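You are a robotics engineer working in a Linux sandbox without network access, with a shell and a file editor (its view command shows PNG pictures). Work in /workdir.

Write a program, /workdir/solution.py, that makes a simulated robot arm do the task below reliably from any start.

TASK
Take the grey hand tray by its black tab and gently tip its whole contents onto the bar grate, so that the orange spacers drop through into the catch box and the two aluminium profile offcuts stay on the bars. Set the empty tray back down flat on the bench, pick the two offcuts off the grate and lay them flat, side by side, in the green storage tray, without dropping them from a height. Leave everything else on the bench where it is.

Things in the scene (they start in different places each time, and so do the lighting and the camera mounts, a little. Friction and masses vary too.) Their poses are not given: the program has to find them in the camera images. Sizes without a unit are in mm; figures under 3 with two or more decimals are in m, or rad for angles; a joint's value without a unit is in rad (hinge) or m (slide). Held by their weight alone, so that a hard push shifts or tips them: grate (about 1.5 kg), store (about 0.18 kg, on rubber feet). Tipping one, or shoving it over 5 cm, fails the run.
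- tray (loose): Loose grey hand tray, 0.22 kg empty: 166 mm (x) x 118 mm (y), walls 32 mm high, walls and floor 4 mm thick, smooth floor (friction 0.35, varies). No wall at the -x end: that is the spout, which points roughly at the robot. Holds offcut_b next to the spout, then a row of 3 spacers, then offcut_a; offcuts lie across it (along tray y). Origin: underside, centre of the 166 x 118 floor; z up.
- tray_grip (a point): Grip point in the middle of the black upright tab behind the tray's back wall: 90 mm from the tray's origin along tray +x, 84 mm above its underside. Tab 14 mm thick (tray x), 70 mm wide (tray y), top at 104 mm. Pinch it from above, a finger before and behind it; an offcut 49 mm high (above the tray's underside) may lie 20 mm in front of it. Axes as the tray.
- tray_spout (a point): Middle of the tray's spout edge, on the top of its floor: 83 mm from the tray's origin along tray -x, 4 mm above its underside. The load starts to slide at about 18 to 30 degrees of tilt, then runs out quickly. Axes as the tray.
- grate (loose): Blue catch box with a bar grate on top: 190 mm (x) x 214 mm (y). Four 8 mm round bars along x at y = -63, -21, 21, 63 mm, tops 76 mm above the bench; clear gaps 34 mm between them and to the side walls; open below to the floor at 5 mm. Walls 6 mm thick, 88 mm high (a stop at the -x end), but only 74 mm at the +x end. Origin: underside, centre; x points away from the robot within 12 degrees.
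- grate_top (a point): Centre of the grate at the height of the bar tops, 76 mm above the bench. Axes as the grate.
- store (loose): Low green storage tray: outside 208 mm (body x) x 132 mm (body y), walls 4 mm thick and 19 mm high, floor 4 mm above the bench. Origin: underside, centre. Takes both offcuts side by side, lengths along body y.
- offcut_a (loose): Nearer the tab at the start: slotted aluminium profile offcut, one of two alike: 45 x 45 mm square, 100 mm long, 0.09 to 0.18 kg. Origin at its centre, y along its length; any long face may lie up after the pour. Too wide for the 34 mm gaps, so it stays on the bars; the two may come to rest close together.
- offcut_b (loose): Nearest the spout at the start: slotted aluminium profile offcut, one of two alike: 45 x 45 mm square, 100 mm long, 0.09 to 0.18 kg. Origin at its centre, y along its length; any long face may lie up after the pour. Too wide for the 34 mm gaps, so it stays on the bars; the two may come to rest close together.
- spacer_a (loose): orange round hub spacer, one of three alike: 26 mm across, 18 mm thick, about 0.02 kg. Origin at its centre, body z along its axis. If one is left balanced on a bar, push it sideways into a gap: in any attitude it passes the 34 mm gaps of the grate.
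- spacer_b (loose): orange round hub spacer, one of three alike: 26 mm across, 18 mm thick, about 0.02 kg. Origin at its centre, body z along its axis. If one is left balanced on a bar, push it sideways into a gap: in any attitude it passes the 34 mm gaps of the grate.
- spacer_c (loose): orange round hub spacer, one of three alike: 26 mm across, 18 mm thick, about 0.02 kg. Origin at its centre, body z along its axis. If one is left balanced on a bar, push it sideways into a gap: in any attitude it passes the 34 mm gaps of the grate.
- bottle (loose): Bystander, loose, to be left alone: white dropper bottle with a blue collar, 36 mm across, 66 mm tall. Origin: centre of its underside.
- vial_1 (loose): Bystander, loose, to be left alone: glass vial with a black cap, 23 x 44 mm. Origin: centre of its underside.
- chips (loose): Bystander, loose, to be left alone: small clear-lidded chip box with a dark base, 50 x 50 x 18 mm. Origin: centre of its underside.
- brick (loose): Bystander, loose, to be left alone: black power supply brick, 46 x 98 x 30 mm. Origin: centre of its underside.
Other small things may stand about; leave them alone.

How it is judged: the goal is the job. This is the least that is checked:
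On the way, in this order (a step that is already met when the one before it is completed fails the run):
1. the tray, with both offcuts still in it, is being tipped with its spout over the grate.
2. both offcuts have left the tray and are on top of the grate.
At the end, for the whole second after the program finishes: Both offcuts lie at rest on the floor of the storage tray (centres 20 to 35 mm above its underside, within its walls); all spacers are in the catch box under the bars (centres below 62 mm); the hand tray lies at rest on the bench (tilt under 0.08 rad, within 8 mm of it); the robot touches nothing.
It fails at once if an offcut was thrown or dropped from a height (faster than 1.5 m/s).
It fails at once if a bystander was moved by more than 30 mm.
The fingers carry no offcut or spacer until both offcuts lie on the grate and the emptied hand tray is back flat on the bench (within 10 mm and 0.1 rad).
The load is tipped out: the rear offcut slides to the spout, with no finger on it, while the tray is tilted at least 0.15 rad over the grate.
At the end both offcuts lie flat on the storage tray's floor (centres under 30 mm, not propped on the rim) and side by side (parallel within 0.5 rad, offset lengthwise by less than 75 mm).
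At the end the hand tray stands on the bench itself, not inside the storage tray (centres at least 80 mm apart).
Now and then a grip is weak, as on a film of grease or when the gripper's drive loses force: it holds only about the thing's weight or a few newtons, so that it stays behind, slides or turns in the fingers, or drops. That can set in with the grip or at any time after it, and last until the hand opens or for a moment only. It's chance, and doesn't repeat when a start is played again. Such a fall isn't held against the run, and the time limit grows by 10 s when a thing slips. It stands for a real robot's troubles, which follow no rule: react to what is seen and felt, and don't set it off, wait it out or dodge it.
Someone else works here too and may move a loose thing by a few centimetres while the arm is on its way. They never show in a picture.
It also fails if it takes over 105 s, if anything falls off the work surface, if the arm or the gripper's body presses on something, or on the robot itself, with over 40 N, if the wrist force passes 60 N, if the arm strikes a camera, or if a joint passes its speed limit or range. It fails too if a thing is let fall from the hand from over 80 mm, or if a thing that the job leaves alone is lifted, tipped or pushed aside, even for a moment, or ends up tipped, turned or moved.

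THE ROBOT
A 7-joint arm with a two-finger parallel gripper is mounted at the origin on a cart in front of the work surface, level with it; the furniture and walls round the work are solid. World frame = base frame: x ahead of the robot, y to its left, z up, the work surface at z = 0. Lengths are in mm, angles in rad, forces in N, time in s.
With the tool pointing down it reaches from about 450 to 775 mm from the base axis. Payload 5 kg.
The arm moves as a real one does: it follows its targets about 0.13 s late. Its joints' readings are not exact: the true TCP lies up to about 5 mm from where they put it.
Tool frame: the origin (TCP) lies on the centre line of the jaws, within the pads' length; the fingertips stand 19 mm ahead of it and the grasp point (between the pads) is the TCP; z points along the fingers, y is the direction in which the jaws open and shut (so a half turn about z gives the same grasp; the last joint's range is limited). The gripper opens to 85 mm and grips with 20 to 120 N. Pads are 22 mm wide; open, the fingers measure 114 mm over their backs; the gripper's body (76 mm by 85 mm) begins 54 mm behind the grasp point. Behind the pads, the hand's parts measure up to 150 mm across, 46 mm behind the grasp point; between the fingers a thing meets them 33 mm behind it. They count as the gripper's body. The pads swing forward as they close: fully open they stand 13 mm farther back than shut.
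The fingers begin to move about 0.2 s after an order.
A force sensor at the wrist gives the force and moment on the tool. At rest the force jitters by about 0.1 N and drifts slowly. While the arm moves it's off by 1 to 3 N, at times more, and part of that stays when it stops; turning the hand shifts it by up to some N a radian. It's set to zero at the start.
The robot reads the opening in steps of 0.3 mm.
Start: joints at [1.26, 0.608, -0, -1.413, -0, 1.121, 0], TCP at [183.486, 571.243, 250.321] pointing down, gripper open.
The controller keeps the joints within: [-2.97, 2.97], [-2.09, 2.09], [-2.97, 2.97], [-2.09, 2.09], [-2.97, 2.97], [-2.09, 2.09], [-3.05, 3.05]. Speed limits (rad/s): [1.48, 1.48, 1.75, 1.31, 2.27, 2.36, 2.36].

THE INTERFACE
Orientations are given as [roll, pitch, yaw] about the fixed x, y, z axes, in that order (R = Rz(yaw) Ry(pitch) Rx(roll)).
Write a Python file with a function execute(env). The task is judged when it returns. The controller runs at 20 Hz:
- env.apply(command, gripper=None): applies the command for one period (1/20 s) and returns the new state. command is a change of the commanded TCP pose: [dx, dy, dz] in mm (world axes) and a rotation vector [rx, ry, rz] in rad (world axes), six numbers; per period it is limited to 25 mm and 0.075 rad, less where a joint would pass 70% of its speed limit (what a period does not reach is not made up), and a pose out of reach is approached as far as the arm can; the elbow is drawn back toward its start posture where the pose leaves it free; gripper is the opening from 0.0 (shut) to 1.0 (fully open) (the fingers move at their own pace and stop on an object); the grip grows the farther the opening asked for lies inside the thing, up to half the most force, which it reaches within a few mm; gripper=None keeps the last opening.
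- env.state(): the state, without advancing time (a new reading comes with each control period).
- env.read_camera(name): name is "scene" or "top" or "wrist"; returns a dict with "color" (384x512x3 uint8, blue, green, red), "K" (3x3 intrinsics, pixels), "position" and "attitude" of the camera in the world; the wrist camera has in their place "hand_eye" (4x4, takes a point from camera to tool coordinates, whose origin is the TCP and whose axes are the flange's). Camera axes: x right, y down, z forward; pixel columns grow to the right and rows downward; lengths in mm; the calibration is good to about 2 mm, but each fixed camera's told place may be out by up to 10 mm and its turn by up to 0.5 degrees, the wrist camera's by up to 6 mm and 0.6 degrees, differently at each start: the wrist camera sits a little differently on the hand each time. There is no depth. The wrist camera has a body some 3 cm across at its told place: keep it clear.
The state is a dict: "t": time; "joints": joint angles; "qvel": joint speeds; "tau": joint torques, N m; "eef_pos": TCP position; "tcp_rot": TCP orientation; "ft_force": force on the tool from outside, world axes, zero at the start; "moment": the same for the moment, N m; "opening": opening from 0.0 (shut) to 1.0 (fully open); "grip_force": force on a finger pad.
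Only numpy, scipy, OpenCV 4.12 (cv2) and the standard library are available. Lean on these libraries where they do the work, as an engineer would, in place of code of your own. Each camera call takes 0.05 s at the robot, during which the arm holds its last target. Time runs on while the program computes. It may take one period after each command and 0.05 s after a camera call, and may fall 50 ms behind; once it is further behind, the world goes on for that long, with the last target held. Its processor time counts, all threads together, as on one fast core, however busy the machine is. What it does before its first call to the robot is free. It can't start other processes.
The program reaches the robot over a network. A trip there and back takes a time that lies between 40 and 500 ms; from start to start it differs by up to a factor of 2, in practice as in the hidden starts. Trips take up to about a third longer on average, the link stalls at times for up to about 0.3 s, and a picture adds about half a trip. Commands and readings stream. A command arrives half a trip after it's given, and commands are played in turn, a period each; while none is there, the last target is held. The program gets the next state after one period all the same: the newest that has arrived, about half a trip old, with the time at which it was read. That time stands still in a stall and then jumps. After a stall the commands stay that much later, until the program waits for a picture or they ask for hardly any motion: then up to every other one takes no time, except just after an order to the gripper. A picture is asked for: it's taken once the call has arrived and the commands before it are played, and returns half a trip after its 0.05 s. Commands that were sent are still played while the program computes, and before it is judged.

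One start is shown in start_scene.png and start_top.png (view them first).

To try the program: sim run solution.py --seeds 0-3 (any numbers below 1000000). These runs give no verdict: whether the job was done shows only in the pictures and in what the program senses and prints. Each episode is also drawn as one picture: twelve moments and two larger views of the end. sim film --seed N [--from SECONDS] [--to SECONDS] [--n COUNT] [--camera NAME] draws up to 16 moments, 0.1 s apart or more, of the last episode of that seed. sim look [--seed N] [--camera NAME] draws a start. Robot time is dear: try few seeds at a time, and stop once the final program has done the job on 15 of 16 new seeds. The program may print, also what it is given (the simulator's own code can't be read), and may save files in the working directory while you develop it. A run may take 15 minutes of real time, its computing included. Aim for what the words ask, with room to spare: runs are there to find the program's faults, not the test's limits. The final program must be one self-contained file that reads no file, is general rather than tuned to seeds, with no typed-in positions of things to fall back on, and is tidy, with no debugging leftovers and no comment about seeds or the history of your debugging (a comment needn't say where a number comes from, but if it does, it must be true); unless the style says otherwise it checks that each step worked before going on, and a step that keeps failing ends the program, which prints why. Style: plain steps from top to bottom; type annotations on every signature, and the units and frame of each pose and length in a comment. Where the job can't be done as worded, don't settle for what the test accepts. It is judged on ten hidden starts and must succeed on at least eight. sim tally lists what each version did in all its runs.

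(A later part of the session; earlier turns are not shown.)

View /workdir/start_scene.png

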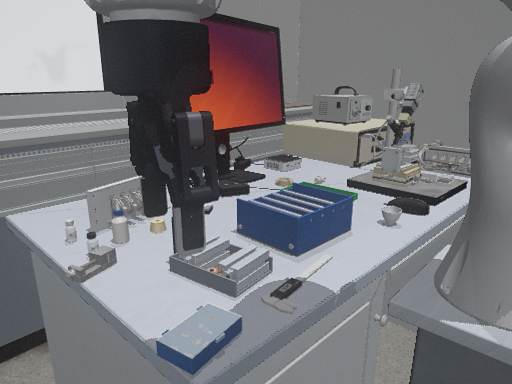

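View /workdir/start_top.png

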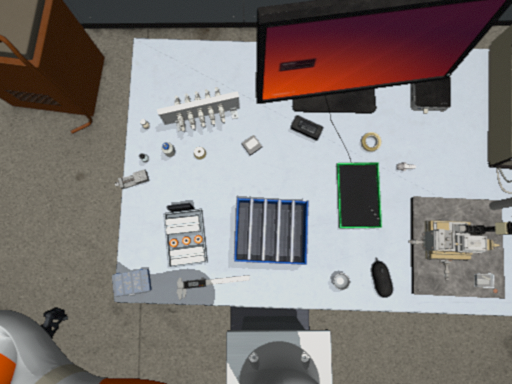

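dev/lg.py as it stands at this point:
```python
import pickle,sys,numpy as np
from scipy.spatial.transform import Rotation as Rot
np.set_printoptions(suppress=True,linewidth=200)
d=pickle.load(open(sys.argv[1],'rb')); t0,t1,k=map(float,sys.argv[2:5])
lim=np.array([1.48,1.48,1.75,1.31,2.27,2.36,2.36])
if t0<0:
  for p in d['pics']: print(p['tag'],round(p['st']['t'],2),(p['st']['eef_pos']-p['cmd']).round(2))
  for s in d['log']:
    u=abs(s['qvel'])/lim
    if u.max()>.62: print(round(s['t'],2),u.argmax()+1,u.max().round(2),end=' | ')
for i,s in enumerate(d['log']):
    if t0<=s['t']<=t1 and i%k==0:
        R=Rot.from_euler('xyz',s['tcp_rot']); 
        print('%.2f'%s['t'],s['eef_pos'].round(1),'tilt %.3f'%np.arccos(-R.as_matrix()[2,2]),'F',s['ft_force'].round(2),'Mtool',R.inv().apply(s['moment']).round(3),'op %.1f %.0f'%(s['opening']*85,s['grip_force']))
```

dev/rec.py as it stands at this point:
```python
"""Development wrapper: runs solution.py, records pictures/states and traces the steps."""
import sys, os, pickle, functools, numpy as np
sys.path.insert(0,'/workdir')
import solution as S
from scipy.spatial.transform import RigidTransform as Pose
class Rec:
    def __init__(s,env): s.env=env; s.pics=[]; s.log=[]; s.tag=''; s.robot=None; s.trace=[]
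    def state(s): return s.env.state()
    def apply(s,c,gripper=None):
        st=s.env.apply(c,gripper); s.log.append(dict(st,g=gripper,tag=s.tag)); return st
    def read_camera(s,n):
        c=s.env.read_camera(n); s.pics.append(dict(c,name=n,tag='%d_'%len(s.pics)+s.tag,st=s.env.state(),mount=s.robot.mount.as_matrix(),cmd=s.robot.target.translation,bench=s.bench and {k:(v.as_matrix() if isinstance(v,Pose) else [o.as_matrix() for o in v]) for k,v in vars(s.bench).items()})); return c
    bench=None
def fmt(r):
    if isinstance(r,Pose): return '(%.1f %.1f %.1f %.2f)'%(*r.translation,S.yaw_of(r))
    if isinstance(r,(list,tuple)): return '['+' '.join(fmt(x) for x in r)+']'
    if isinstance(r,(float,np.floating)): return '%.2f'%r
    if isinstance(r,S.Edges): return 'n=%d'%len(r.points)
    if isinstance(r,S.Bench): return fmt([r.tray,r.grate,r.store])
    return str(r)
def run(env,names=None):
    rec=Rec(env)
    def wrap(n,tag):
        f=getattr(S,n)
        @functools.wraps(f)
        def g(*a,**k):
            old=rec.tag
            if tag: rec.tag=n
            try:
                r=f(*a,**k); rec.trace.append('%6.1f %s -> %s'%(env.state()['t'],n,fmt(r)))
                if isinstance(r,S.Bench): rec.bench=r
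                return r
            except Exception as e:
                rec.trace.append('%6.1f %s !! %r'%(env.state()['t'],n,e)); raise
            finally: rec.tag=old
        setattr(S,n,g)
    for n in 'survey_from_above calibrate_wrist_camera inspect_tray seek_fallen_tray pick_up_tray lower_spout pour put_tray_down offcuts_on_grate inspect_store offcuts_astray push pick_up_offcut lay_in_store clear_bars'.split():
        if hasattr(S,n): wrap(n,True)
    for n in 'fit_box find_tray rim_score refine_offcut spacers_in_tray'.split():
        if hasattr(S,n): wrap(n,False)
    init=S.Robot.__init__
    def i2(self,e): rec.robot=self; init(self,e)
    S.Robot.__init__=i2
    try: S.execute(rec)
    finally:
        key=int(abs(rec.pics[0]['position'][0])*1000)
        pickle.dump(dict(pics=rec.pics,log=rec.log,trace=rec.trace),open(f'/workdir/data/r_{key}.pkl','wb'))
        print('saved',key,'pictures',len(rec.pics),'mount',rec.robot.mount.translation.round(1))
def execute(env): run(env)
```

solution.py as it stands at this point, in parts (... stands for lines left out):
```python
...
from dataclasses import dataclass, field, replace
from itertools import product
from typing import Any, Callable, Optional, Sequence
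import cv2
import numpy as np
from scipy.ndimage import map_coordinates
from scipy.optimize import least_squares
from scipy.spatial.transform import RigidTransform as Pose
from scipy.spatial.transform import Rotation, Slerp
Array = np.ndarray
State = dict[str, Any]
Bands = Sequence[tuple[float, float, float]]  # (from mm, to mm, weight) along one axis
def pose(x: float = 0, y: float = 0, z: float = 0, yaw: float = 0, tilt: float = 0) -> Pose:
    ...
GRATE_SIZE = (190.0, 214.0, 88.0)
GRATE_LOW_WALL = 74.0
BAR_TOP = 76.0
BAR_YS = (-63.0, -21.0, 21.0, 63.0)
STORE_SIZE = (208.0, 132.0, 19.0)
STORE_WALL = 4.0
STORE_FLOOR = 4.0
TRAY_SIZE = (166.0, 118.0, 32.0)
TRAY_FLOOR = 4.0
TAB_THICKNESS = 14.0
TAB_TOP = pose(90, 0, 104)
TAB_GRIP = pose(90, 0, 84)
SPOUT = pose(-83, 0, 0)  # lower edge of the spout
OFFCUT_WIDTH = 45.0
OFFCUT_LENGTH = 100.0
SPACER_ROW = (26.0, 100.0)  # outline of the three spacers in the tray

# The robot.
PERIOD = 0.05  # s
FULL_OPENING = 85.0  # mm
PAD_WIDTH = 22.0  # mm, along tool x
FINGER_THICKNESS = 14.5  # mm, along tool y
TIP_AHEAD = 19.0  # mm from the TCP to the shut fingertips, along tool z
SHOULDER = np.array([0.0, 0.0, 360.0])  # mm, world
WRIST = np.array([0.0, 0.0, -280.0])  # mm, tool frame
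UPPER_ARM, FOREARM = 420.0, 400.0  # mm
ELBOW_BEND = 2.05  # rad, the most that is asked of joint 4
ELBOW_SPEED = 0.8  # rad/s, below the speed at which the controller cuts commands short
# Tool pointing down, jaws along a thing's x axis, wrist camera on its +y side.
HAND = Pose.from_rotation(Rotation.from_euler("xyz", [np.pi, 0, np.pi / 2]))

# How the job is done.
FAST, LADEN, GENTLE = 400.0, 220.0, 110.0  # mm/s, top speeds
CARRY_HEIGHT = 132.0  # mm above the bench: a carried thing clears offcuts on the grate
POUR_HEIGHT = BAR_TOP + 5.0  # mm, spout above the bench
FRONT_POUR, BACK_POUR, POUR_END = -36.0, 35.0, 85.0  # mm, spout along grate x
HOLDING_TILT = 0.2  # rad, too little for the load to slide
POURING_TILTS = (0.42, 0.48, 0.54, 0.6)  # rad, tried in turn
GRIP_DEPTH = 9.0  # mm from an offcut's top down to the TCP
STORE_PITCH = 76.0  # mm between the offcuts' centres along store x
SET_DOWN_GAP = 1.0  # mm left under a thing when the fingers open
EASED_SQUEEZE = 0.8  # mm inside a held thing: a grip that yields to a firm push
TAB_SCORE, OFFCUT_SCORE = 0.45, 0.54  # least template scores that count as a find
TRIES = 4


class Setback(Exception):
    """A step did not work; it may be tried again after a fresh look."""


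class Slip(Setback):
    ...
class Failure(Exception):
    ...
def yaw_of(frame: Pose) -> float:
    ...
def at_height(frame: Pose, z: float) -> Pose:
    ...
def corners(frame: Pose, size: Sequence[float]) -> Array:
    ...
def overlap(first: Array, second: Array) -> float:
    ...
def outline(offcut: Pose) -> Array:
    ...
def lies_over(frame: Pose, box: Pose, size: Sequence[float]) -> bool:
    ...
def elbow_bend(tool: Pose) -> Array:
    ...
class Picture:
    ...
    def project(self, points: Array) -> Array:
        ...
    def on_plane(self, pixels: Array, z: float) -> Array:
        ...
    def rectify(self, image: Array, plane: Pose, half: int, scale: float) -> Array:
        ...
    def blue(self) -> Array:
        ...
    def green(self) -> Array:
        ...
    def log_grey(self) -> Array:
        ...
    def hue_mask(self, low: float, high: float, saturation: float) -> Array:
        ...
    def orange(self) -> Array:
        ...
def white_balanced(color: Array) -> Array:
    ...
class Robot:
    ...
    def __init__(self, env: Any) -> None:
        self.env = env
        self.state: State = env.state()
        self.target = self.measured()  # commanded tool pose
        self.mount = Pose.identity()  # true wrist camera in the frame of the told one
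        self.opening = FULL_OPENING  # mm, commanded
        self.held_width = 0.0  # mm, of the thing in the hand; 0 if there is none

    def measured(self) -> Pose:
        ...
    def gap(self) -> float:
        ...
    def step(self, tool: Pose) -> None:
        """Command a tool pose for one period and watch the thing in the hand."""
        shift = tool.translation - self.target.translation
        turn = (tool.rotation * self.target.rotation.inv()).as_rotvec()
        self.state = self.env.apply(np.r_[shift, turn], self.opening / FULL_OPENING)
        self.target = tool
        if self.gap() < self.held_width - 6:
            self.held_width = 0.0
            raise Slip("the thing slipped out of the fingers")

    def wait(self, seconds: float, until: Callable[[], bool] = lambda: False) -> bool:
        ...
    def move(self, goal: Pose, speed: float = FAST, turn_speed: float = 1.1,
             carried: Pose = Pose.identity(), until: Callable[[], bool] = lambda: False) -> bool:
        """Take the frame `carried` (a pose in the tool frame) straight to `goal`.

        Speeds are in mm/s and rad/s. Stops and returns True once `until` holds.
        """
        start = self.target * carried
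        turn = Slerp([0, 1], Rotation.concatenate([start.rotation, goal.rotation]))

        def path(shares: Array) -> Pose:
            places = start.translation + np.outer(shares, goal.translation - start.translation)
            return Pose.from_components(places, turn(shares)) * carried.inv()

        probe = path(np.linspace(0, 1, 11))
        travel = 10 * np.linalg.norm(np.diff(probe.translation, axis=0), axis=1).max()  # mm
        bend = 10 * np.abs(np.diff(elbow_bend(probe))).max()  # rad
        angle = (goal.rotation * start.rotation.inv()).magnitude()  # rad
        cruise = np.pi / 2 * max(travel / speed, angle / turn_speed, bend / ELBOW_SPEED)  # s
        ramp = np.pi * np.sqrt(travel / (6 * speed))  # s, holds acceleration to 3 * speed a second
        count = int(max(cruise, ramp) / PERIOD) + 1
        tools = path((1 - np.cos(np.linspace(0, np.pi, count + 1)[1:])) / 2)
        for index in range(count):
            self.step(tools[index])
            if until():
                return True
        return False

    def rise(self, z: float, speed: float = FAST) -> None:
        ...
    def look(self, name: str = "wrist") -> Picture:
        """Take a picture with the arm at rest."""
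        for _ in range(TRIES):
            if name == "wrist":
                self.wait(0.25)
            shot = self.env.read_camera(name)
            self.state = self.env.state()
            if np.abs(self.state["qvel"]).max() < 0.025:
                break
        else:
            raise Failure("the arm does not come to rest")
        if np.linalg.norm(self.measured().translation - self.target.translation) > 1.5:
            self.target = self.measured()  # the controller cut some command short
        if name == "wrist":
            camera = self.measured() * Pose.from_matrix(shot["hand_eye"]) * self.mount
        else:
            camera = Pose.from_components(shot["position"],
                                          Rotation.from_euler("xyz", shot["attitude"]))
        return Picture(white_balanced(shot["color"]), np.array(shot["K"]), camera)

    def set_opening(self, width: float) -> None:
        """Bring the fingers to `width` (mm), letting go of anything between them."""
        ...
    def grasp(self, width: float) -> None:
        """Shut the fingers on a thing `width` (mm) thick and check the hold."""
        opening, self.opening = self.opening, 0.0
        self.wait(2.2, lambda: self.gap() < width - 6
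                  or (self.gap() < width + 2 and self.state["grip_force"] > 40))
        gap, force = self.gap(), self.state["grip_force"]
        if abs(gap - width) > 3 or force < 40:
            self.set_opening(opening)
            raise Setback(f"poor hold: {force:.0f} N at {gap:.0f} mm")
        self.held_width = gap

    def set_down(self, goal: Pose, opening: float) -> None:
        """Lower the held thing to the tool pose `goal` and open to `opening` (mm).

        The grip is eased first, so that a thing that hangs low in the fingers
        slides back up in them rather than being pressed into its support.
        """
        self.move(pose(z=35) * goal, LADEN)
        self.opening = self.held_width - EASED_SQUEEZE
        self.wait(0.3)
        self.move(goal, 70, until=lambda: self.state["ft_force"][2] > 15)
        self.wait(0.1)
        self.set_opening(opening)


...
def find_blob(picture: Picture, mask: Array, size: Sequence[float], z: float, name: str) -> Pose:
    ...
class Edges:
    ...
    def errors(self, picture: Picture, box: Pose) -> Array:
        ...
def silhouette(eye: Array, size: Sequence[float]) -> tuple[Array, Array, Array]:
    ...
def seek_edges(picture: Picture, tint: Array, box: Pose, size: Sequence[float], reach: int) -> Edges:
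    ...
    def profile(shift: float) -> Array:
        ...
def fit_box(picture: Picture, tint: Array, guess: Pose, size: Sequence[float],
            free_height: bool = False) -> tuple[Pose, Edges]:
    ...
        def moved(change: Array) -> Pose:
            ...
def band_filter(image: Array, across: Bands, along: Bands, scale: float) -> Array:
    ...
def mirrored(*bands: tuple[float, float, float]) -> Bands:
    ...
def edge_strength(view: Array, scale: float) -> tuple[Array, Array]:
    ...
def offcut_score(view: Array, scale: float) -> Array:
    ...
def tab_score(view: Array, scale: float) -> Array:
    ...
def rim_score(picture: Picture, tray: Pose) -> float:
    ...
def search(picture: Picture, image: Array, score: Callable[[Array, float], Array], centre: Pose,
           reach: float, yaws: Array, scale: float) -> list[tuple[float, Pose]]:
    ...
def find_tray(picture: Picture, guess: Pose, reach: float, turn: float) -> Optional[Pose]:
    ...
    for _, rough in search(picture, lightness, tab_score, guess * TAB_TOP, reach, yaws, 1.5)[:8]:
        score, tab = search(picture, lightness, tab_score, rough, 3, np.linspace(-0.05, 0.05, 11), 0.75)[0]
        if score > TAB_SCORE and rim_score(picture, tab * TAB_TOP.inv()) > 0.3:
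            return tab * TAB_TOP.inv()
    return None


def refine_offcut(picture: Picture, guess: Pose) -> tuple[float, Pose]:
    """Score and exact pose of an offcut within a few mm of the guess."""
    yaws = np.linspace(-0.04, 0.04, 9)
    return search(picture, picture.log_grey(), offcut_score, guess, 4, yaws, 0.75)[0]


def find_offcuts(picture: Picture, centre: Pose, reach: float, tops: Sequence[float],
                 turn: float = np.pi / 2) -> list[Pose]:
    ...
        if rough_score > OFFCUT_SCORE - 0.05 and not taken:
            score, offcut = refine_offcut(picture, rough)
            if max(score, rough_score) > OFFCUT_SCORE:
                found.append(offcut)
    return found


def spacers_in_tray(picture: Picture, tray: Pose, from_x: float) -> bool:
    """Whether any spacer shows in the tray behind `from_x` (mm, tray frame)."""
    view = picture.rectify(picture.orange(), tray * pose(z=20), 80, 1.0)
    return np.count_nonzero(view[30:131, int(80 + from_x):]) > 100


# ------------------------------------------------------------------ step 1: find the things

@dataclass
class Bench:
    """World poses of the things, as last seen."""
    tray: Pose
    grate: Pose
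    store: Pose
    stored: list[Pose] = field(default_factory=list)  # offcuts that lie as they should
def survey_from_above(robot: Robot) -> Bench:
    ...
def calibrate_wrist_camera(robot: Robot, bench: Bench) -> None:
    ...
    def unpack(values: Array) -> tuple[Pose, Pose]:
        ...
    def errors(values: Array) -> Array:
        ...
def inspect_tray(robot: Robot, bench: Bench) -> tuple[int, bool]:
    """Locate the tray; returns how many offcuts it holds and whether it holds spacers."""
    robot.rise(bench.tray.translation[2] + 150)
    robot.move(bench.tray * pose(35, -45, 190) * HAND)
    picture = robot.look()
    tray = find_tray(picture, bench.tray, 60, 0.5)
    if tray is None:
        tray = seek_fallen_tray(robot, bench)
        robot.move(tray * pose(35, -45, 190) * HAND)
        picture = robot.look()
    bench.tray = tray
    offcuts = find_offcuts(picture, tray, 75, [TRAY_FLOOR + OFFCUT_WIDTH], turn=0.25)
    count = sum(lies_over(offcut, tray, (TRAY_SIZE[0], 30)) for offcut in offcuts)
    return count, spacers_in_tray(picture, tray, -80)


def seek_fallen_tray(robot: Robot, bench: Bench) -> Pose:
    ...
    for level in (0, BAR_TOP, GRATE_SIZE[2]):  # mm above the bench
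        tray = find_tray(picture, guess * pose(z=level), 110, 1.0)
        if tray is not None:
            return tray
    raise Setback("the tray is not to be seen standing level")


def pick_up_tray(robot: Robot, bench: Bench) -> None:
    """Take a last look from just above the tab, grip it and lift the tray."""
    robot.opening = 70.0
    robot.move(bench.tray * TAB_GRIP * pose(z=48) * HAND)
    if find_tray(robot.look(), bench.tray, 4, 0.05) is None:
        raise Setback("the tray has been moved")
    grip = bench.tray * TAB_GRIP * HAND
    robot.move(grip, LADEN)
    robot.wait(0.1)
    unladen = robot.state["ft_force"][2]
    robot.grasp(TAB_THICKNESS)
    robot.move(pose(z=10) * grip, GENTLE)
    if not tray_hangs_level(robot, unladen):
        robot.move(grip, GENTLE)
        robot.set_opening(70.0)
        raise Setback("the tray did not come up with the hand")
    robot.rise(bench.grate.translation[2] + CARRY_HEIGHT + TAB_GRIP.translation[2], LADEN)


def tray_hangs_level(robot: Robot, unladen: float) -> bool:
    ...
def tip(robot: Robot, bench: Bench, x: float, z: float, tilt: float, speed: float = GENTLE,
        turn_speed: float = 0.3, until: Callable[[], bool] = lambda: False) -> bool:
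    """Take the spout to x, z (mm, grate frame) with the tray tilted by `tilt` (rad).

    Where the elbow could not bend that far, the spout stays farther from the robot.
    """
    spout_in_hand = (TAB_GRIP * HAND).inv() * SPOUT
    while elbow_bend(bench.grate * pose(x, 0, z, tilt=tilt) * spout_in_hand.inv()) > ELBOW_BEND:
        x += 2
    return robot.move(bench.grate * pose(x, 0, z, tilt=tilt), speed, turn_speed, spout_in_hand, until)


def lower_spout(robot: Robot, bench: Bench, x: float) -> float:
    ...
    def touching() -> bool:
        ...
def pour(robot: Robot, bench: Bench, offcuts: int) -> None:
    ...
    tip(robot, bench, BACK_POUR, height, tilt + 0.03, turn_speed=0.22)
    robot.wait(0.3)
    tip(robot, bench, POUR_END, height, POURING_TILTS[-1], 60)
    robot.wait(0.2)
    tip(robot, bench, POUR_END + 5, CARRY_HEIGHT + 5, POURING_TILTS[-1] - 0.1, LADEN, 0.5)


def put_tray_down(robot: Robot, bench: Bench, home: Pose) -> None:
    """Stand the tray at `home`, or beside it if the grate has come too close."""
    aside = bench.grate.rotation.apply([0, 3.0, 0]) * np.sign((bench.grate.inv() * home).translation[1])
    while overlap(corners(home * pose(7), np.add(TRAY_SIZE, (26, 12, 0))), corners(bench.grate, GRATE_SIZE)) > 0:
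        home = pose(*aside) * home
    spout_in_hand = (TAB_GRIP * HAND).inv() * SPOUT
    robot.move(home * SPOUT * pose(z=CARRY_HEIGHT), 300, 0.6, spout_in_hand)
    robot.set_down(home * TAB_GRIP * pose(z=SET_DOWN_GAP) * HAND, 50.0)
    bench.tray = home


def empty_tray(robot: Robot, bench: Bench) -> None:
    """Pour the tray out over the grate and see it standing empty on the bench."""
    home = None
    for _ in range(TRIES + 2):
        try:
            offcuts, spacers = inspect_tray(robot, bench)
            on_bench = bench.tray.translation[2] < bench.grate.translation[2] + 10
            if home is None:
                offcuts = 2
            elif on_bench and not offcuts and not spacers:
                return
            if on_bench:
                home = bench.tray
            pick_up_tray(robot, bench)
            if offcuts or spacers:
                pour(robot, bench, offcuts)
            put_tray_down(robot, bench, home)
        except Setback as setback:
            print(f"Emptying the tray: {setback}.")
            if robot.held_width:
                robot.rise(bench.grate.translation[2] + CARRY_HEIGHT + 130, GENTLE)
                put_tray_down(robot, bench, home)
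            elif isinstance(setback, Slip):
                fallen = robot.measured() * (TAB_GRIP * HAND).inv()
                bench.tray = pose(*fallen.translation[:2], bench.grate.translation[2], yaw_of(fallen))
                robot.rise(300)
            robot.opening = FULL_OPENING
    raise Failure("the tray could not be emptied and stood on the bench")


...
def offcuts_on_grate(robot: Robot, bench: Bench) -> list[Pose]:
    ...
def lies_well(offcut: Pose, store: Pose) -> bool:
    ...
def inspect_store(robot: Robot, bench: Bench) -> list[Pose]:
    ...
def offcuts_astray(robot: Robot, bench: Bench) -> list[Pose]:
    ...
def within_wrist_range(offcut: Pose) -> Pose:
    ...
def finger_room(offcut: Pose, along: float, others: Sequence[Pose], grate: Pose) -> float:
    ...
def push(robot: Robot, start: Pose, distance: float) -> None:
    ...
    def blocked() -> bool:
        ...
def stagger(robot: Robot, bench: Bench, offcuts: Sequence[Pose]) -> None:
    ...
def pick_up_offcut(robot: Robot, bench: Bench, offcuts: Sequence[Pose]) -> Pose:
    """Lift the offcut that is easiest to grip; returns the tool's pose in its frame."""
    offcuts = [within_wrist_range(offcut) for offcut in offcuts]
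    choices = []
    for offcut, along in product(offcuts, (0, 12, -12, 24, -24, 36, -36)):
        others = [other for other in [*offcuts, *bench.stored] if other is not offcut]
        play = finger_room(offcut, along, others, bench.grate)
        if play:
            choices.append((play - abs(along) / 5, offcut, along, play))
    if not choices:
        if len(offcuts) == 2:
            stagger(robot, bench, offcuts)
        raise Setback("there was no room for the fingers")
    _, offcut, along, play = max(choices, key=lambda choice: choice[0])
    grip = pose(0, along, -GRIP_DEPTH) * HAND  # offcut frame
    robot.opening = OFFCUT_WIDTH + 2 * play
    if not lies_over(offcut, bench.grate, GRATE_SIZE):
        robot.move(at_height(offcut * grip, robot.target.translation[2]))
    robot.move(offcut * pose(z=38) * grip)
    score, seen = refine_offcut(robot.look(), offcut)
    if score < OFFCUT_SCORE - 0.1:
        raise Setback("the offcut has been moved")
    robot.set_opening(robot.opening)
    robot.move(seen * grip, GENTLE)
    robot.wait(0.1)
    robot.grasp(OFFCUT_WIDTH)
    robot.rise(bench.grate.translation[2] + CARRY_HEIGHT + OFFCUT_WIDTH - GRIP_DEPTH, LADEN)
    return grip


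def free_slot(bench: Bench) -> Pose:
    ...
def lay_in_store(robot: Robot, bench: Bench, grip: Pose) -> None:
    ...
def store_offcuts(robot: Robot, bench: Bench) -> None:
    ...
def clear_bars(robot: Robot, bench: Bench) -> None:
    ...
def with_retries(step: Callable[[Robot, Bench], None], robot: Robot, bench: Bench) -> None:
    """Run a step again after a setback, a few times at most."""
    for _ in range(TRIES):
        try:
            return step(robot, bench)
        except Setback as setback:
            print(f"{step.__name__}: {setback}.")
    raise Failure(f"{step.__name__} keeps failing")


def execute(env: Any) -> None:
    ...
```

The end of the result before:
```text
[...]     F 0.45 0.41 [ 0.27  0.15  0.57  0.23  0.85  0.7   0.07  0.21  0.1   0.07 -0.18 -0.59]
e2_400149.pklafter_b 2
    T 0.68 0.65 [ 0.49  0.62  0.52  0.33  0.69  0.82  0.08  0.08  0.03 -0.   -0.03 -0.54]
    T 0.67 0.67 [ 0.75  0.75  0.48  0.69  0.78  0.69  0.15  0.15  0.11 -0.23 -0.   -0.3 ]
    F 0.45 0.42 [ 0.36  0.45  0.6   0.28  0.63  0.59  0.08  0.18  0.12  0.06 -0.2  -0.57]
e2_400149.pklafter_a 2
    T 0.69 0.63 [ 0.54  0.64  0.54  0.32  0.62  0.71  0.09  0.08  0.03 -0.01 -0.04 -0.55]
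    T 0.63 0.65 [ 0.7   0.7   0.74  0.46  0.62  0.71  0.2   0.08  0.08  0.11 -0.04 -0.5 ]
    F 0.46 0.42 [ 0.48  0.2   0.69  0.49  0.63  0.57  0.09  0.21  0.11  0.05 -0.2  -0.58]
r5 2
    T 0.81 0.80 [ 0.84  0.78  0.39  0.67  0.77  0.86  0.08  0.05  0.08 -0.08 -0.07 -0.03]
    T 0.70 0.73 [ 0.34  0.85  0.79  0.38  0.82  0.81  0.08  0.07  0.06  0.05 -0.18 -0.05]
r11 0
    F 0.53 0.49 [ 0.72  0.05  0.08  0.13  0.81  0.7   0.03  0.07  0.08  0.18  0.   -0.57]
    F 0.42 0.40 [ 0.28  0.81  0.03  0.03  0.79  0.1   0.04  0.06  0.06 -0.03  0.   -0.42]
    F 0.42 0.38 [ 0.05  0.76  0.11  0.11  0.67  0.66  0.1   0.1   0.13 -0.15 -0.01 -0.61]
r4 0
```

```bash
cd /workdir; python3 dev/lg.py data/r_403159.pkl 19 33.3 3
```

```bash
cd /workdir; sim film --seed 4 --from 20 --to 29 --n 12 --camera scene
```

View /workdir/pics/film_10_4.png

```text
19.17 [621.6  14.9 195.7] tilt 0.200 F [ 0.66  0.22 -5.95] Mtool [0.069 0.01  0.004] op 13.3 59
19.31 [621.6  14.9 192.6] tilt 0.199 F [ 0.55 -0.   -6.19] Mtool [0.069 0.018 0.014] op 13.3 59
19.47 [621.6  14.9 191.6] tilt 0.200 F [ 0.28  0.14 -5.58] Mtool [ 0.071  0.004 -0.022] op 13.3 58
19.62 [621.6  14.9 191.5] tilt 0.200 F [ 0.54  0.24 -5.33] Mtool [ 0.067 -0.002 -0.005] op 13.3 59
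19.77 [621.6  14.9 191.6] tilt 0.200 F [ 0.27  0.27 -5.64] Mtool [0.073 0.018 0.01 ] op 13.3 59
19.90 [621.2  15.  192.1] tilt 0.204 F [ 0.42  0.4  -5.36] Mtool [0.074 0.004 0.014] op 13.3 59
20.07 [620.1  15.1 194. ] tilt 0.216 F [ 0.53 -0.14 -5.61] Mtool [ 0.1   -0.006  0.018] op 13.3 59
20.23 [618.5  15.4 196.4] tilt 0.233 F [ 1.13  0.3  -5.72] Mtool [0.145 0.011 0.011] op 13.3 59
20.38 [616.5  15.7 199.5] tilt 0.253 F [ 0.62 -0.04 -5.97] Mtool [0.212 0.013 0.008] op 13.3 59
20.52 [614.2  16.1 202.8] tilt 0.276 F [ 0.37  0.15 -5.63] Mtool [0.268 0.016 0.005] op 13.3 59
20.64 [612.   16.4 205.8] tilt 0.297 F [ 0.21  0.2  -5.62] Mtool [ 0.303 -0.006 -0.019] op 13.3 59
20.82 [608.7  16.9 210.1] tilt 0.328 F [ 0.25 -0.33 -5.43] Mtool [ 0.34  -0.001  0.007] op 13.3 59
20.97 [606.   17.4 213.5] tilt 0.353 F [ 0.62  0.05 -5.58] Mtool [ 0.336  0.009 -0.006] op 13.3 59
21.12 [603.3  17.8 216.6] tilt 0.377 F [-0.18  0.38 -4.67] Mtool [ 0.399  0.011 -0.002] op 13.3 59
21.27 [601.3  18.1 219. ] tilt 0.395 F [ 1.57  0.14 -3.82] Mtool [ 0.078 -0.005 -0.009] op 13.3 59
21.43 [599.6  18.4 220.9] tilt 0.410 F [ 1.73  0.25 -4.29] Mtool [ 0.095  0.014 -0.017] op 13.3 59
21.57 [598.8  18.6 221.8] tilt 0.417 F [ 1.35  0.26 -3.89] Mtool [ 0.083  0.02  -0.003] op 13.3 59
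21.71 [598.4  18.6 222.1] tilt 0.420 F [ 1.85  0.36 -3.79] Mtool [ 0.066  0.015 -0.005] op 13.3 59
21.87 [598.4  18.6 222.1] tilt 0.420 F [ 1.85  0.42 -3.89] Mtool [0.071 0.029 0.001] op 13.3 59
22.34 [598.4  18.6 222.1] tilt 0.420 F [ 1.92  0.2  -3.94] Mtool [ 0.073  0.014 -0.007] op 13.3 59
22.48 [598.4  18.6 222.1] tilt 0.420 F [ 1.55  0.48 -3.77] Mtool [0.103 0.012 0.003] op 13.3 59
22.64 [600.   18.4 220.6] tilt 0.408 F [ 0.12  0.53 -4.65] Mtool [ 0.393  0.025 -0.004] op 13.3 59
22.80 [605.   17.5 216. ] tilt 0.372 F [-0.05  0.37 -3.82] Mtool [ 0.369  0.012 -0.003] op 13.3 59
22.94 [610.4  16.7 210.7] tilt 0.333 F [ 0.26 -0.4  -4.71] Mtool [ 0.312  0.013 -0.001] op 13.3 59
23.10 [617.8  15.5 202.8] tilt 0.277 F [ 0.27  0.44 -4.54] Mtool [0.19  0.025 0.001] op 13.3 59
23.25 [623.5  14.6 196.1] tilt 0.231 F [ 0.62  0.26 -4.28] Mtool [ 0.054 -0.005 -0.002] op 13.3 59
23.40 [626.5  14.1 192.3] tilt 0.206 F [ 0.65 -0.09 -5.03] Mtool [ 0.029 -0.003  0.009] op 13.3 59
23.55 [629.   13.8 191.6] tilt 0.200 F [-0.06  0.56 -4.74] Mtool [ 0.08   0.016 -0.012] op 13.3 59
23.70 [636.5  12.6 191.5] tilt 0.200 F [-0.38  0.29 -4.34] Mtool [0.075 0.005 0.002] op 13.3 59
23.85 [648.8  10.6 191.5] tilt 0.200 F [ 0.42  0.27 -4.13] Mtool [0.049 0.015 0.002] op 13.3 59
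23.99 [662.6   8.4 191.5] tilt 0.200 F [ 0.35  0.29 -4.63] Mtool [0.02  0.017 0.001] op 13.3 59
24.14 [676.6   6.2 191.6] tilt 0.200 F [ 1.3   0.19 -4.41] Mtool [-0.003  0.005 -0.009] op 13.3 59
24.27 [685.4   4.8 191.5] tilt 0.200 F [ 0.93  0.06 -4.87] Mtool [-0.041  0.027 -0.001] op 13.3 59
24.44 [691.    3.8 191.5] tilt 0.200 F [ 0.71  0.05 -4.62] Mtool [-0.011  0.007  0.   ] op 13.3 59
24.60 [691.2   3.9 192.1] tilt 0.204 F [ 0.51  0.47 -4.89] Mtool [0.022 0.012 0.002] op 13.3 59
24.75 [689.9   4.1 193.9] tilt 0.216 F [ 0.97  0.27 -4.88] Mtool [ 0.057  0.008 -0.005] op 13.3 59
24.90 [687.6   4.4 196.8] tilt 0.235 F [ 0.48  0.24 -4.97] Mtool [ 0.099  0.01  -0.002] op 13.3 59
25.05 [684.5   4.9 200.6] tilt 0.261 F [ 0.85 -0.1  -5.33] Mtool [0.157 0.015 0.002] op 13.3 59
25.20 [680.7   5.5 204.8] tilt 0.290 F [ 0.67  0.4  -4.78] Mtool [0.233 0.003 0.001] op 13.3 59
25.35 [676.5   6.2 209.3] tilt 0.322 F [ 0.92  0.06 -4.81] Mtool [ 0.266 -0.002 -0.009] op 13.3 59
25.50 [672.2   6.9 213.6] tilt 0.355 F [ 0.15 -0.33 -4.76] Mtool [ 0.321  0.007 -0.003] op 13.3 59
25.65 [668.    7.5 217.6] tilt 0.385 F [ 0.64 -0.17 -4.47] Mtool [0.379 0.026 0.004] op 13.3 59
25.80 [664.3   8.1 221. ] tilt 0.411 F [-0.07  0.2  -2.76] Mtool [0.506 0.007 0.007] op 13.3 60
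25.94 [661.5   8.6 223.4] tilt 0.430 F [ 0.42  0.39 -2.24] Mtool [ 0.595  0.027 -0.005] op 13.3 60
26.09 [659.5   8.9 225. ] tilt 0.443 F [ 0.39  0.17 -2.12] Mtool [ 0.607  0.015 -0.012] op 13.3 60
26.25 [658.7   9.  225.6] tilt 0.449 F [ 0.6   0.31 -2.56] Mtool [ 0.612  0.013 -0.005] op 13.3 60
26.39 [658.6   9.1 225.7] tilt 0.450 F [ 0.46  0.17 -2.83] Mtool [ 0.619  0.019 -0.002] op 13.3 60
26.55 [658.8   9.  225.9] tilt 0.451 F [ 0.27  0.13 -2.54] Mtool [ 0.628  0.013 -0.001] op 13.3 60
26.70 [660.8   8.7 227.2] tilt 0.462 F [ 0.36  0.26 -2.47] Mtool [ 0.658  0.009 -0.001] op 13.3 60
26.84 [664.8   8.  229.8] tilt 0.485 F [ 0.24  0.14 -2.69] Mtool [0.69  0.022 0.011] op 13.3 60
27.00 [671.    7.  233.7] tilt 0.520 F [ 0.51  0.61 -2.32] Mtool [0.729 0.016 0.011] op 13.3 60
27.15 [677.    6.1 237.4] tilt 0.555 F [ 0.15  0.89 -2.11] Mtool [ 0.761  0.017 -0.003] op 13.3 60
27.29 [681.3   5.4 240. ] tilt 0.581 F [ 0.18  0.64 -2.21] Mtool [0.802 0.021 0.003] op 13.3 60
27.44 [683.8   5.1 241.5] tilt 0.596 F [ 0.06  0.2  -2.5 ] Mtool [0.823 0.002 0.003] op 13.3 60
27.57 [684.3   5.  241.8] tilt 0.599 F [ 0.16 -0.02 -2.4 ] Mtool [ 0.84   0.008 -0.007] op 13.3 60
27.73 [684.8   4.9 242.8] tilt 0.597 F [-0.31  0.   -3.62] Mtool [ 0.9   -0.001  0.004] op 13.3 60
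27.89 [688.9   4.2 251.6] tilt 0.577 F [-0.43  0.62 -2.5 ] Mtool [0.861 0.021 0.004] op 13.3 60
28.03 [695.5   3.2 265.5] tilt 0.548 F [ 0.07 -0.42 -2.99] Mtool [ 0.756 -0.006  0.013] op 13.3 60
28.20 [702.5   2.  280.8] tilt 0.515 F [ 0.47  0.14 -2.03] Mtool [0.666 0.014 0.003] op 13.3 60
28.33 [704.9   1.8 286.4] tilt 0.503 F [ 0.72 -0.92 -1.43] Mtool [ 0.617 -0.026 -0.013] op 13.3 60
28.50 [703.7   6.6 286.5] tilt 0.492 F [ 0.29 -0.99 -2.65] Mtool [ 0.653 -0.046  0.001] op 13.3 60
28.64 [700.2  18.  284.3] tilt 0.474 F [ 0.22 -0.77 -1.09] Mtool [ 0.628 -0.021 -0.012] op 13.3 60
28.80 [693.7  38.9 280.2] tilt 0.443 F [ 0.73 -0.8  -3.07] Mtool [ 0.568 -0.027 -0.004] op 13.3 60
28.95 [685.   65.7 274.8] tilt 0.402 F [ 0.09  0.45 -1.79] Mtool [ 0.52   0.002 -0.014] op 13.3 60
29.10 [674.2  97.8 267.9] tilt 0.353 F [ 0.78  0.1  -1.62] Mtool [ 0.44   0.034 -0.006] op 13.3 60
29.25 [661.4 133.9 259.9] tilt 0.299 F [-1.12 -1.26 -2.87] Mtool [0.383 0.032 0.007] op 13.3 60
29.40 [647.9 170.2 251.4] tilt 0.245 F [ 0.95 -0.63 -1.99] Mtool [ 0.269  0.031 -0.003] op 13.3 60
29.55 [633.2 207.8 242.4] tilt 0.189 F [ 0.77 -0.55 -2.51] Mtool [0.188 0.046 0.002] op 13.3 60
29.68 [620.  240.  234.5] tilt 0.141 F [ 1.55  0.28 -1.84] Mtool [0.111 0.05  0.001] op 13.3 60
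29.83 [605.9 272.6 226.2] tilt 0.093 F [ 1.11 -0.09 -2.06] Mtool [0.031 0.067 0.001] op 13.3 60
30.00 [592.6 302.2 218.7] tilt 0.050 F [ 0.67  0.24 -1.15] Mtool [-0.035  0.077 -0.016] op 13.3 60
30.15 [583.7 321.4 213.6] tilt 0.021 F [-0.02  1.02 -2.31] Mtool [-0.091  0.068 -0.003] op 13.3 60
30.29 [578.7 331.9 210.8] tilt 0.006 F [ 0.08  1.23 -2.69] Mtool [-0.115  0.057  0.   ] op 13.3 60
30.45 [577.1 335.4 208.4] tilt 0.001 F [ 1.03  0.41 -1.4 ] Mtool [-0.123  0.025 -0.006] op 13.3 60
30.60 [577.  335.7 197.3] tilt 0.000 F [ 0.91 -0.39 -0.45] Mtool [-0.101 -0.01  -0.009] op 13.3 60
30.75 [577.  335.8 176.2] tilt 0.000 F [ 0.54 -0.37 -0.53] Mtool [-0.118 -0.008 -0.008] op 13.3 60
30.89 [576.9 335.8 152.1] tilt 0.000 F [ 0.45 -1.01 -2.13] Mtool [-0.121 -0.013  0.004] op 13.3 60
31.05 [576.8 335.7 128.7] tilt 0.000 F [ 0.79  0.48 -3.2 ] Mtool [-0.134 -0.004 -0.014] op 13.3 60
31.20 [576.7 335.6 116.5] tilt 0.001 F [ 0.75  0.09 -2.92] Mtool [-0.13   0.002 -0.006] op 13.3 60
31.35 [576.8 335.7 114.1] tilt 0.000 F [ 0.67 -0.2  -2.23] Mtool [-0.12  -0.012 -0.013] op 13.3 60
31.49 [576.9 335.7 113.9] tilt 0.000 F [ 0.58 -0.13 -2.05] Mtool [-0.128 -0.015  0.015] op 13.3 60
31.62 [576.9 335.7 113.1] tilt 0.000 F [ 0.46 -0.15 -1.59] Mtool [-0.121 -0.01  -0.004] op 13.3 60
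31.79 [576.9 335.7 108.7] tilt 0.000 F [ 0.33  0.17 -2.26] Mtool [-0.124  0.01  -0.014] op 13.3 60
31.95 [576.9 335.7 101.1] tilt 0.000 F [ 0.92 -0.13 -1.97] Mtool [-0.126 -0.01  -0.004] op 13.3 60
32.10 [576.9 335.7  92.8] tilt 0.000 F [ 0.39 -0.55 -2.53] Mtool [-0.103 -0.011 -0.003] op 13.3 60
32.24 [576.8 335.7  85.6] tilt 0.000 F [ 0.48  0.02 -2.57] Mtool [-0.112 -0.007  0.005] op 13.3 60
32.40 [576.8 335.7  80.5] tilt 0.000 F [ 0.77  0.31 -2.76] Mtool [-0.127  0.018  0.001] op 13.3 60
32.53 [576.8 335.7  79.1] tilt 0.000 F [ 0.48  0.03 -2.62] Mtool [-0.114 -0.002 -0.001] op 13.3 60
32.68 [576.9 335.7  78.9] tilt 0.000 F [ 0.63  0.05 -2.51] Mtool [-0.126  0.003  0.008] op 13.3 60
32.84 [576.9 335.7  79. ] tilt 0.000 F [ 0.38  0.11 -0.01] Mtool [-0.013 -0.006 -0.004] op 34.0 0
32.98 [576.9 335.7  79. ] tilt 0.000 F [ 0.59  0.29 -0.13] Mtool [-0.011 -0.014 -0.002] op 50.0 0
33.14 [576.9 335.7  79. ] tilt 0.000 F [ 0.53 -0.02  0.03] Mtool [-0.02   0.002 -0.008] op 50.0 0
33.30 [576.8 335.6  81.4] tilt 0.000 F [ 0.99 -0.21 -1.08] Mtool [-0.02   0.007 -0.008] op 50.0 0
```

```text
picture: /workdir/pics/part_1_4.png
```

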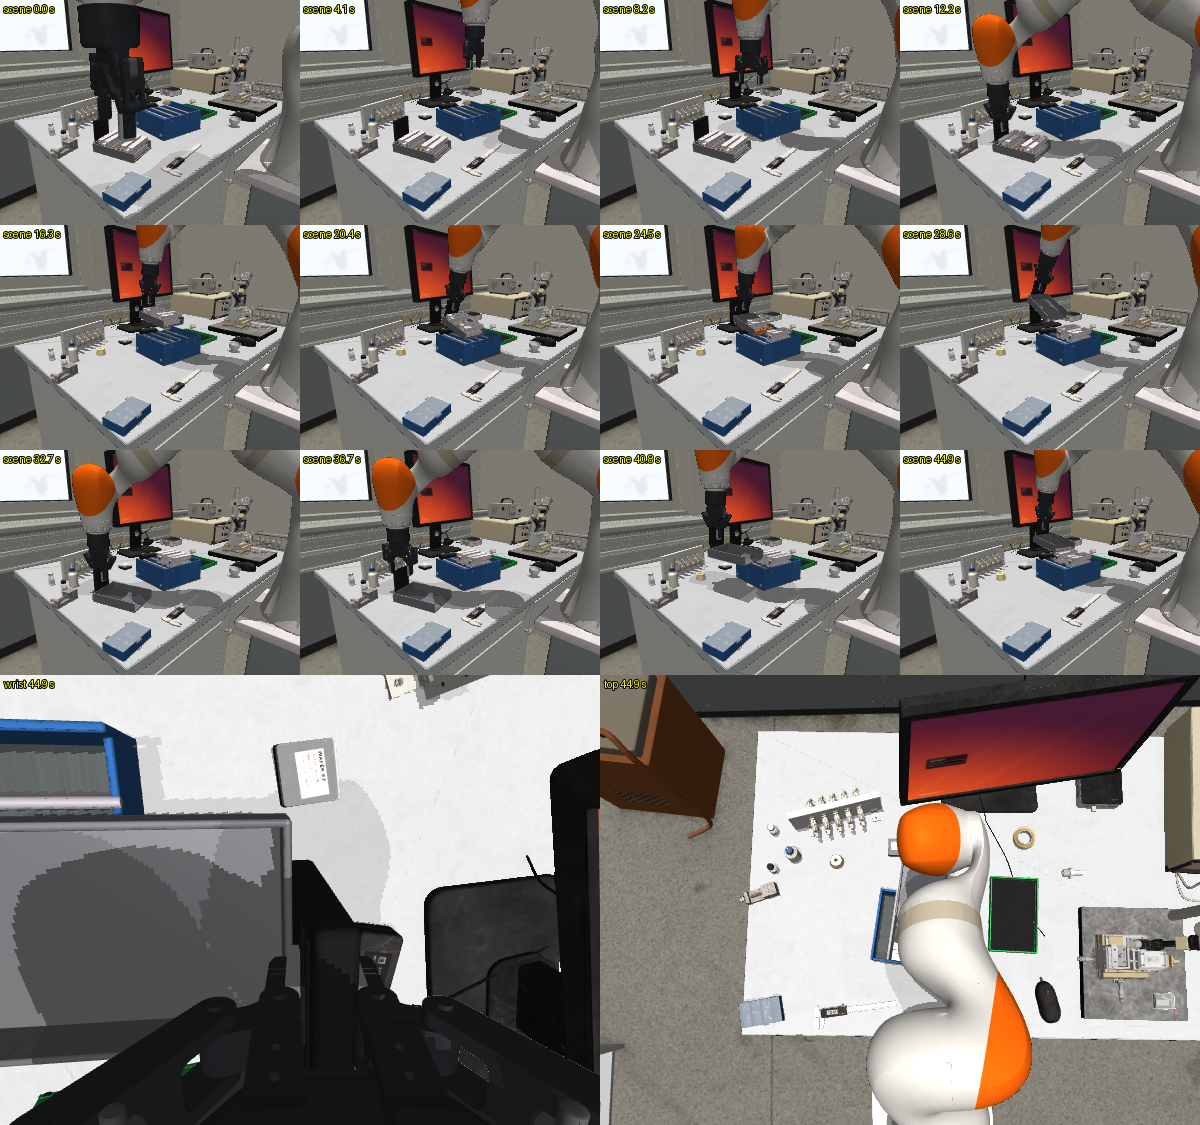

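```bash
cd /workdir; python3 - <<'E'
import re
s=open('solution.py').read()
old=s[s.index('        for _ in range(TRIES):\n            if name == "wrist":'):s.index('        if name == "wrist":\n            camera')]
new='''        if name == "wrist":
            self.wait(0.25)
        shot = self.env.read_camera(name)
        self.state = self.env.state()
        if np.linalg.norm(self.measured().translation - self.target.translation) > 1.0:
            self.wait(0.5)  # still under way, or the controller cut some command short
            shot = self.env.read_camera(name)
            self.state = self.env.state()
            self.target = self.measured()
'''
s=s.replace(old,new)
open('solution.py','w').write(s)
E
cat > dev/e3.py <<'E'
import sys; sys.path.insert(0,'/workdir')
from solution import *
def execute(env):
    r=Robot(env); b=survey_from_above(r); calibrate_wrist_camera(r,b); inspect_tray(r,b)
    r.move(b.tray*TAB_GRIP*pose(z=48)*HAND); r.move(b.tray*TAB_GRIP*HAND,LADEN)
    for w in (20,15,14.5,14,13.5,13,12.5,12,11,9,0,11,12,12.5,13,13.3,13.6,13.9,14.2,14.5,15,12.5,0,13.6):
        r.opening=w; r.wait(1.0 if w==20 else .6); print(w,round(r.gap(),2),round(r.state['grip_force'],1),end=' | ')
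E
sim run dev/e3.py --seeds 4
```

```text
seed 4: ran (26.31 s, 0.38 s of it while the program computed)
  peaks (forces smoothed over 0.04 s; joint_speed as a share of its limit): {'wrist_N': 2.74, 'joint_speed': 0.47}
  printed:
    20 20.1 0.0 | 15 15.08 0.2 | 14.5 14.48 0.9 | 14 14.19 5.5 | 13.5 13.89 14.3 | 13 13.6 29.0 | 12.5 13.3 44.3 | 12 13.3 58.2 | 11 13.3 58.2 | 9 13.3 58.2 | 0 13.3 58.3 | 11 13.3 58.3 | 12 13.3 58.3 | 12.5 13.3 58.2 | 13 13.3 58.2 | 13.3 13.6 41.6 | 13.6 13.6 22.4 | 13.9 13.89 6.5 | 14.2 14.19 0.1 | 14.5 14.48 0.0 | 15 15.08 0.0 | 12.5 13.3 44.4 | 0 13.3 58.7 | 13.6 13.6 22.0 | 
seed 4 drawn, picture: /workdir/pics/film_11_4.png
1 run
```

```bash
cd /workdir; cat > dev/ed.py <<'E'
class Ed:
    def __init__(s,f='/workdir/solution.py'): s.f=f; s.s=open(f).read()
    def rep(s,a,b):
        assert s.s.count(a)==1,(s.s.count(a),a); s.s=s.s.replace(a,b)
    def span(s,a,b,new):
        assert s.s.count(a)==1,(s.s.count(a),a); i=s.s.index(a); j=s.s.index(b,i); s.s=s.s[:i]+new+s.s[j:]
    def save(s): open(s.f,'w').write(s.s)
E
cd dev; python3 - <<'E'
from ed import Ed
e=Ed()
e.rep('''EASED_SQUEEZE = 0.8  # mm inside a held thing: a grip that yields to a firm push
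TAB_SCORE, OFFCUT_SCORE = 0.45, 0.54  # least template scores that count as a find
''','''EASED_GRIP = 14.0  # N, holds any of the things yet yields to a firm push
TAB_SCORE, OFFCUT_SCORE = 0.45, 0.47  # least template scores that count as a find
''')
e.rep('''SHOULDER =''','''GRIP_STIFFNESS = 62.0  # N less grip for each mm more of commanded opening, as measured
SHOULDER =''')
e.rep('''        self.held_width = 0.0  # mm, of the thing in the hand; 0 if there is none
''','''        self.held_width = 0.0  # mm, of the thing in the hand; 0 if there is none
        self.at_rest = True
''')
e.rep('''        self.target = tool
''','''        self.target = tool
''')
e.rep('''        for index in range(count):
            self.step''','''        self.at_rest = False
        for index in range(count):
            self.step''')
e.rep('''        if name == "wrist":
            self.wait(0.25)
''','''        if not self.at_rest:
            self.wait(0.25)
''')
e.rep('''        self.held_width = gap
''','''        self.held_width, self.at_rest = gap, True
''')
e.span('        self.move(pose(z=35) * goal, LADEN)','        self.wait(0.1)\n        self.set_opening(opening)','''        self.opening = self.held_width + 0.2
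        self.move(pose(z=32) * goal, LADEN)
        if self.wait(0.8, lambda: self.state["grip_force"] < 52):
            self.wait(0.1)
            self.opening += max(self.state["grip_force"] - EASED_GRIP, 0) / GRIP_STIFFNESS
        self.wait(0.1)
        self.move(goal, 60, until=lambda: self.state["ft_force"][2] > 12)
''')
e.span('def refine_offcut','def spacers_in_tray','''def weakest_edge(picture: Picture, offcut: Pose) -> float:
    """By how much (up to 1) the faintest of an offcut's edges outdoes the clutter on its top."""
    across_x, across_y = edge_strength(picture.rectify(picture.log_grey(), offcut, 75, 0.75), 0.75)

    def lengthwise(low: float, high: float) -> list[float]:
        return [band_filter(across_x, [band], [(-47, 47, 1)], 0.75)[75, 75]
                for band in ((low, high, 1), (-high, -low, 1))]

    ends = [band_filter(across_y, mirrored((7, 21, 1)), [(y - 1, y + 1, 1)], 0.75)[75, 75]
            for y in (-50, 50)]
    return min(*lengthwise(21.5, 23.5), *ends, max(lengthwise(4, 6))) - max(lengthwise(9, 19))


def refine_offcut(picture: Picture, guess: Pose) -> Optional[Pose]:
    """Exact pose of an offcut within a few mm of the guess, if there is one."""
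    yaws = np.linspace(-0.04, 0.04, 9)
    score, offcut = search(picture, picture.log_grey(), offcut_score, guess, 4, yaws, 0.75)[0]
    return offcut if score > OFFCUT_SCORE and weakest_edge(picture, offcut) > 0.13 else None


def find_offcuts(picture: Picture, centre: Pose, reach: float, tops: Sequence[float],
                 turn: float = np.pi / 2) -> list[Pose]:
    """Offcuts within `reach` (mm) and `turn` (rad) of `centre`, tops at `tops` (mm) above it."""
    yaws = np.arange(-turn, turn, 0.055)
    image = picture.log_grey()
    hits = [hit for top in tops
            for hit in search(picture, image, offcut_score, centre * pose(z=top), reach, yaws, 1.5)]
    found: list[Pose] = []
    for score, rough in sorted(hits, key=lambda hit: -hit[0]):
        taken = any(overlap(outline(rough), outline(other)) > 500 for other in found)
        if score > OFFCUT_SCORE and not taken and len(found) < 2:
            offcut = refine_offcut(picture, rough)
            if offcut is not None:
                found.append(offcut)
    return found


''')
e.span('def spacers_in_tray','# ------------------------------------------------------------------ step 1','''def spacers_in_tray(picture: Picture, tray: Pose) -> Optional[Array]:
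    """Middle (x, y in mm, tray frame) of the spacers that show in the tray, if any do."""
    view = picture.rectify(picture.orange(), tray * pose(z=20), 80, 1.0)[25:136]
    rows, columns = np.nonzero(view > 127)
    return np.array([columns.mean() - 80, rows.mean() - 55]) if len(rows) > 100 else None


''')
e.rep('''    stored: list[Pose] =''','''    spacers: Optional[Array] = None  # mm, tray frame: their middle when the tray was gripped
    stored: list[Pose] =''')
e.rep("return count, spacers_in_tray(picture, tray, -80)","return count, spacers_in_tray(picture, tray) is not None")
e.span('def pick_up_tray','def put_tray_down','''def check_tray_in_hand(robot: Robot, bench: Bench, picture: Picture) -> None:
    """Make sure that the grip is firm and that the load shows where it did when gripped."""
    if abs(robot.gap() - robot.held_width) > 1 or robot.state["grip_force"] < 40:
        raise Setback("the grip on the tray has gone weak")
    if bench.spacers is not None:
        spacers = spacers_in_tray(picture, robot.target * TRAY_IN_HAND)
        if spacers is None or np.linalg.norm(spacers - bench.spacers) > 2.5:
            raise Setback("the tray has slid in the fingers")


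def pick_up_tray(robot: Robot, bench: Bench) -> None:
    """Take a last look from just above the tab, grip it and lift the tray."""
    robot.opening = 70.0
    robot.move(bench.tray * TAB_GRIP * pose(z=48) * HAND)
    if find_tray(robot.look(), bench.tray, 4, 0.05) is None:
        raise Setback("the tray has been moved")
    grip = bench.tray * TAB_GRIP * HAND
    robot.move(grip, LADEN)
    robot.wait(0.1)
    robot.grasp(TAB_THICKNESS)
    bench.spacers = spacers_in_tray(robot.look(), bench.tray)
    robot.move(pose(z=15) * grip, GENTLE)
    try:
        check_tray_in_hand(robot, bench, robot.look())
    except Setback:
        robot.set_down(pose(z=SET_DOWN_GAP) * grip, 70.0)
        raise
    robot.rise(bench.grate.translation[2] + CARRY_HEIGHT + TAB_GRIP.translation[2], LADEN)


def tip(robot: Robot, bench: Bench, x: float, z: float, tilt: float, speed: float = GENTLE,
        turn_speed: float = 0.3) -> None:
    """Take the spout to x, z (mm, grate frame) with the tray tilted by `tilt` (rad).

    Where the elbow could not bend that far, the spout stays farther from the robot.
    """
    while elbow_bend(bench.grate * pose(x, 0, z, tilt=tilt) * SPOUT_IN_HAND.inv()) > ELBOW_BEND:
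        x += 2
    if robot.move(bench.grate * pose(x, 0, z, tilt=tilt), speed, turn_speed, SPOUT_IN_HAND,
                  until=lambda: robot.state["ft_force"][2] > 6):
        raise Setback("the tray has touched something")


def pour(robot: Robot, bench: Bench, offcuts: int) -> None:
    """Tip the load out in two goes, so that a finger fits between the offcuts afterwards."""
    tip(robot, bench, FRONT_POUR, CARRY_HEIGHT, 0.1, LADEN)
    picture = robot.look()
    check_tray_in_hand(robot, bench, picture)
    bench.grate, _ = fit_box(picture, picture.blue(), bench.grate, GRATE_SIZE)
    tilt = POURING_TILTS[0]
    if offcuts == 2:
        # The front offcut slides to the stop and holds back the rest of the load.
        # The spout draws back as it dips, so as not to wedge the load against the stop.
        tip(robot, bench, FRONT_POUR, POUR_HEIGHT, HOLDING_TILT, 70)
        for tilt in POURING_TILTS:
            x = FRONT_POUR + 25 * (tilt - HOLDING_TILT)  # mm, grate frame
            tip(robot, bench, x, POUR_HEIGHT, tilt, turn_speed=0.18)
            robot.wait(0.2)
            spacers = spacers_in_tray(robot.look(), robot.target * TRAY_IN_HAND)
            if spacers is None or spacers[0] < -45:
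                break
        else:
            raise Failure("the load does not slide")
        tip(robot, bench, x + 20, POUR_HEIGHT, HOLDING_TILT, turn_speed=0.4)
    else:
        tip(robot, bench, BACK_POUR, CARRY_HEIGHT, HOLDING_TILT)
    # The spacers drop through and the rear offcut is laid on the bars as the tray draws back.
    tip(robot, bench, BACK_POUR, POUR_HEIGHT, HOLDING_TILT)
    tip(robot, bench, BACK_POUR, POUR_HEIGHT, tilt + 0.03, turn_speed=0.22)
    robot.wait(0.2)
    tip(robot, bench, POUR_END, POUR_HEIGHT, POURING_TILTS[-1], 60)
    robot.wait(0.2)
    tip(robot, bench, POUR_END + 5, CARRY_HEIGHT + 5, POURING_TILTS[-1] - 0.1, LADEN, 0.5)


''')
e.rep('''    spout_in_hand = (TAB_GRIP * HAND).inv() * SPOUT
    robot.move(home * SPOUT * pose(z=CARRY_HEIGHT), 300, 0.6, spout_in_hand)''','''    robot.move(home * SPOUT * pose(z=CARRY_HEIGHT), 300, 0.6, SPOUT_IN_HAND)''')
e.rep('''
# How the job is done.''','''TRAY_IN_HAND = (TAB_GRIP * HAND).inv()  # tool frame
SPOUT_IN_HAND = TRAY_IN_HAND * SPOUT  # tool frame

# How the job is done.''')
e.rep("fallen = robot.measured() * (TAB_GRIP * HAND).inv()","fallen = robot.measured() * TRAY_IN_HAND")
e.rep('''    score, seen = refine_offcut(robot.look(), offcut)
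    if score < OFFCUT_SCORE - 0.1:''','''    seen = refine_offcut(robot.look(), offcut)
    if seen is None:''')
e.rep('''        self.move(pose(z=32) * goal, LADEN)
''','''        if self.target.translation[2] > goal.translation[2] + 32:
            self.move(pose(z=32) * goal, LADEN)
''')
e.save()
r=Ed('rec.py')
r.rep("'fit_box find_tray rim_score","'fit_box find_tray weakest_edge rim_score")
r.rep("[o.as_matrix() for o in v]) for k,v in vars(s.bench).items()}","[o.as_matrix() for o in v]) for k,v in vars(s.bench).items() if k!='spacers'}")
r.rep("    if isinstance(r,(float","    if isinstance(r,np.ndarray): return str(r.round(1))\n    if isinstance(r,(float")
r.save()
E
cd ..; sim run dev/rec.py --seeds 3-4
```

```text
seed 3: stopped at 40.63 s: the force at the wrist passed 60 N (40.63 s, 1.88 s of it while the program computed)
  peaks (forces smoothed over 0.04 s; joint_speed as a share of its limit): {'wrist_N': 66.44, 'joint_speed': 0.45}; upsets: ['grate was moved 25 mm at 2.3 s']
  printed:
    Storing the offcuts: no offcut is to be seen on the grate.
    saved 404712 pictures 17 mount [-0.8 -2.5 -0.8]
seed 4: ran (61.58 s, 1.34 s of it while the program computed)
  peaks (forces smoothed over 0.04 s; joint_speed as a share of its limit): {'wrist_N': 30.49, 'joint_speed': 0.47}
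  printed:
    Done: both offcuts lie in the store and the bars are clear.
    saved 403159 pictures 20 mount [ 1.4 -0.5 -0.2]
seed 3 drawn, picture: /workdir/pics/film_13_3.png
seed 4 drawn, picture: /workdir/pics/film_13_4.png
2 run
```

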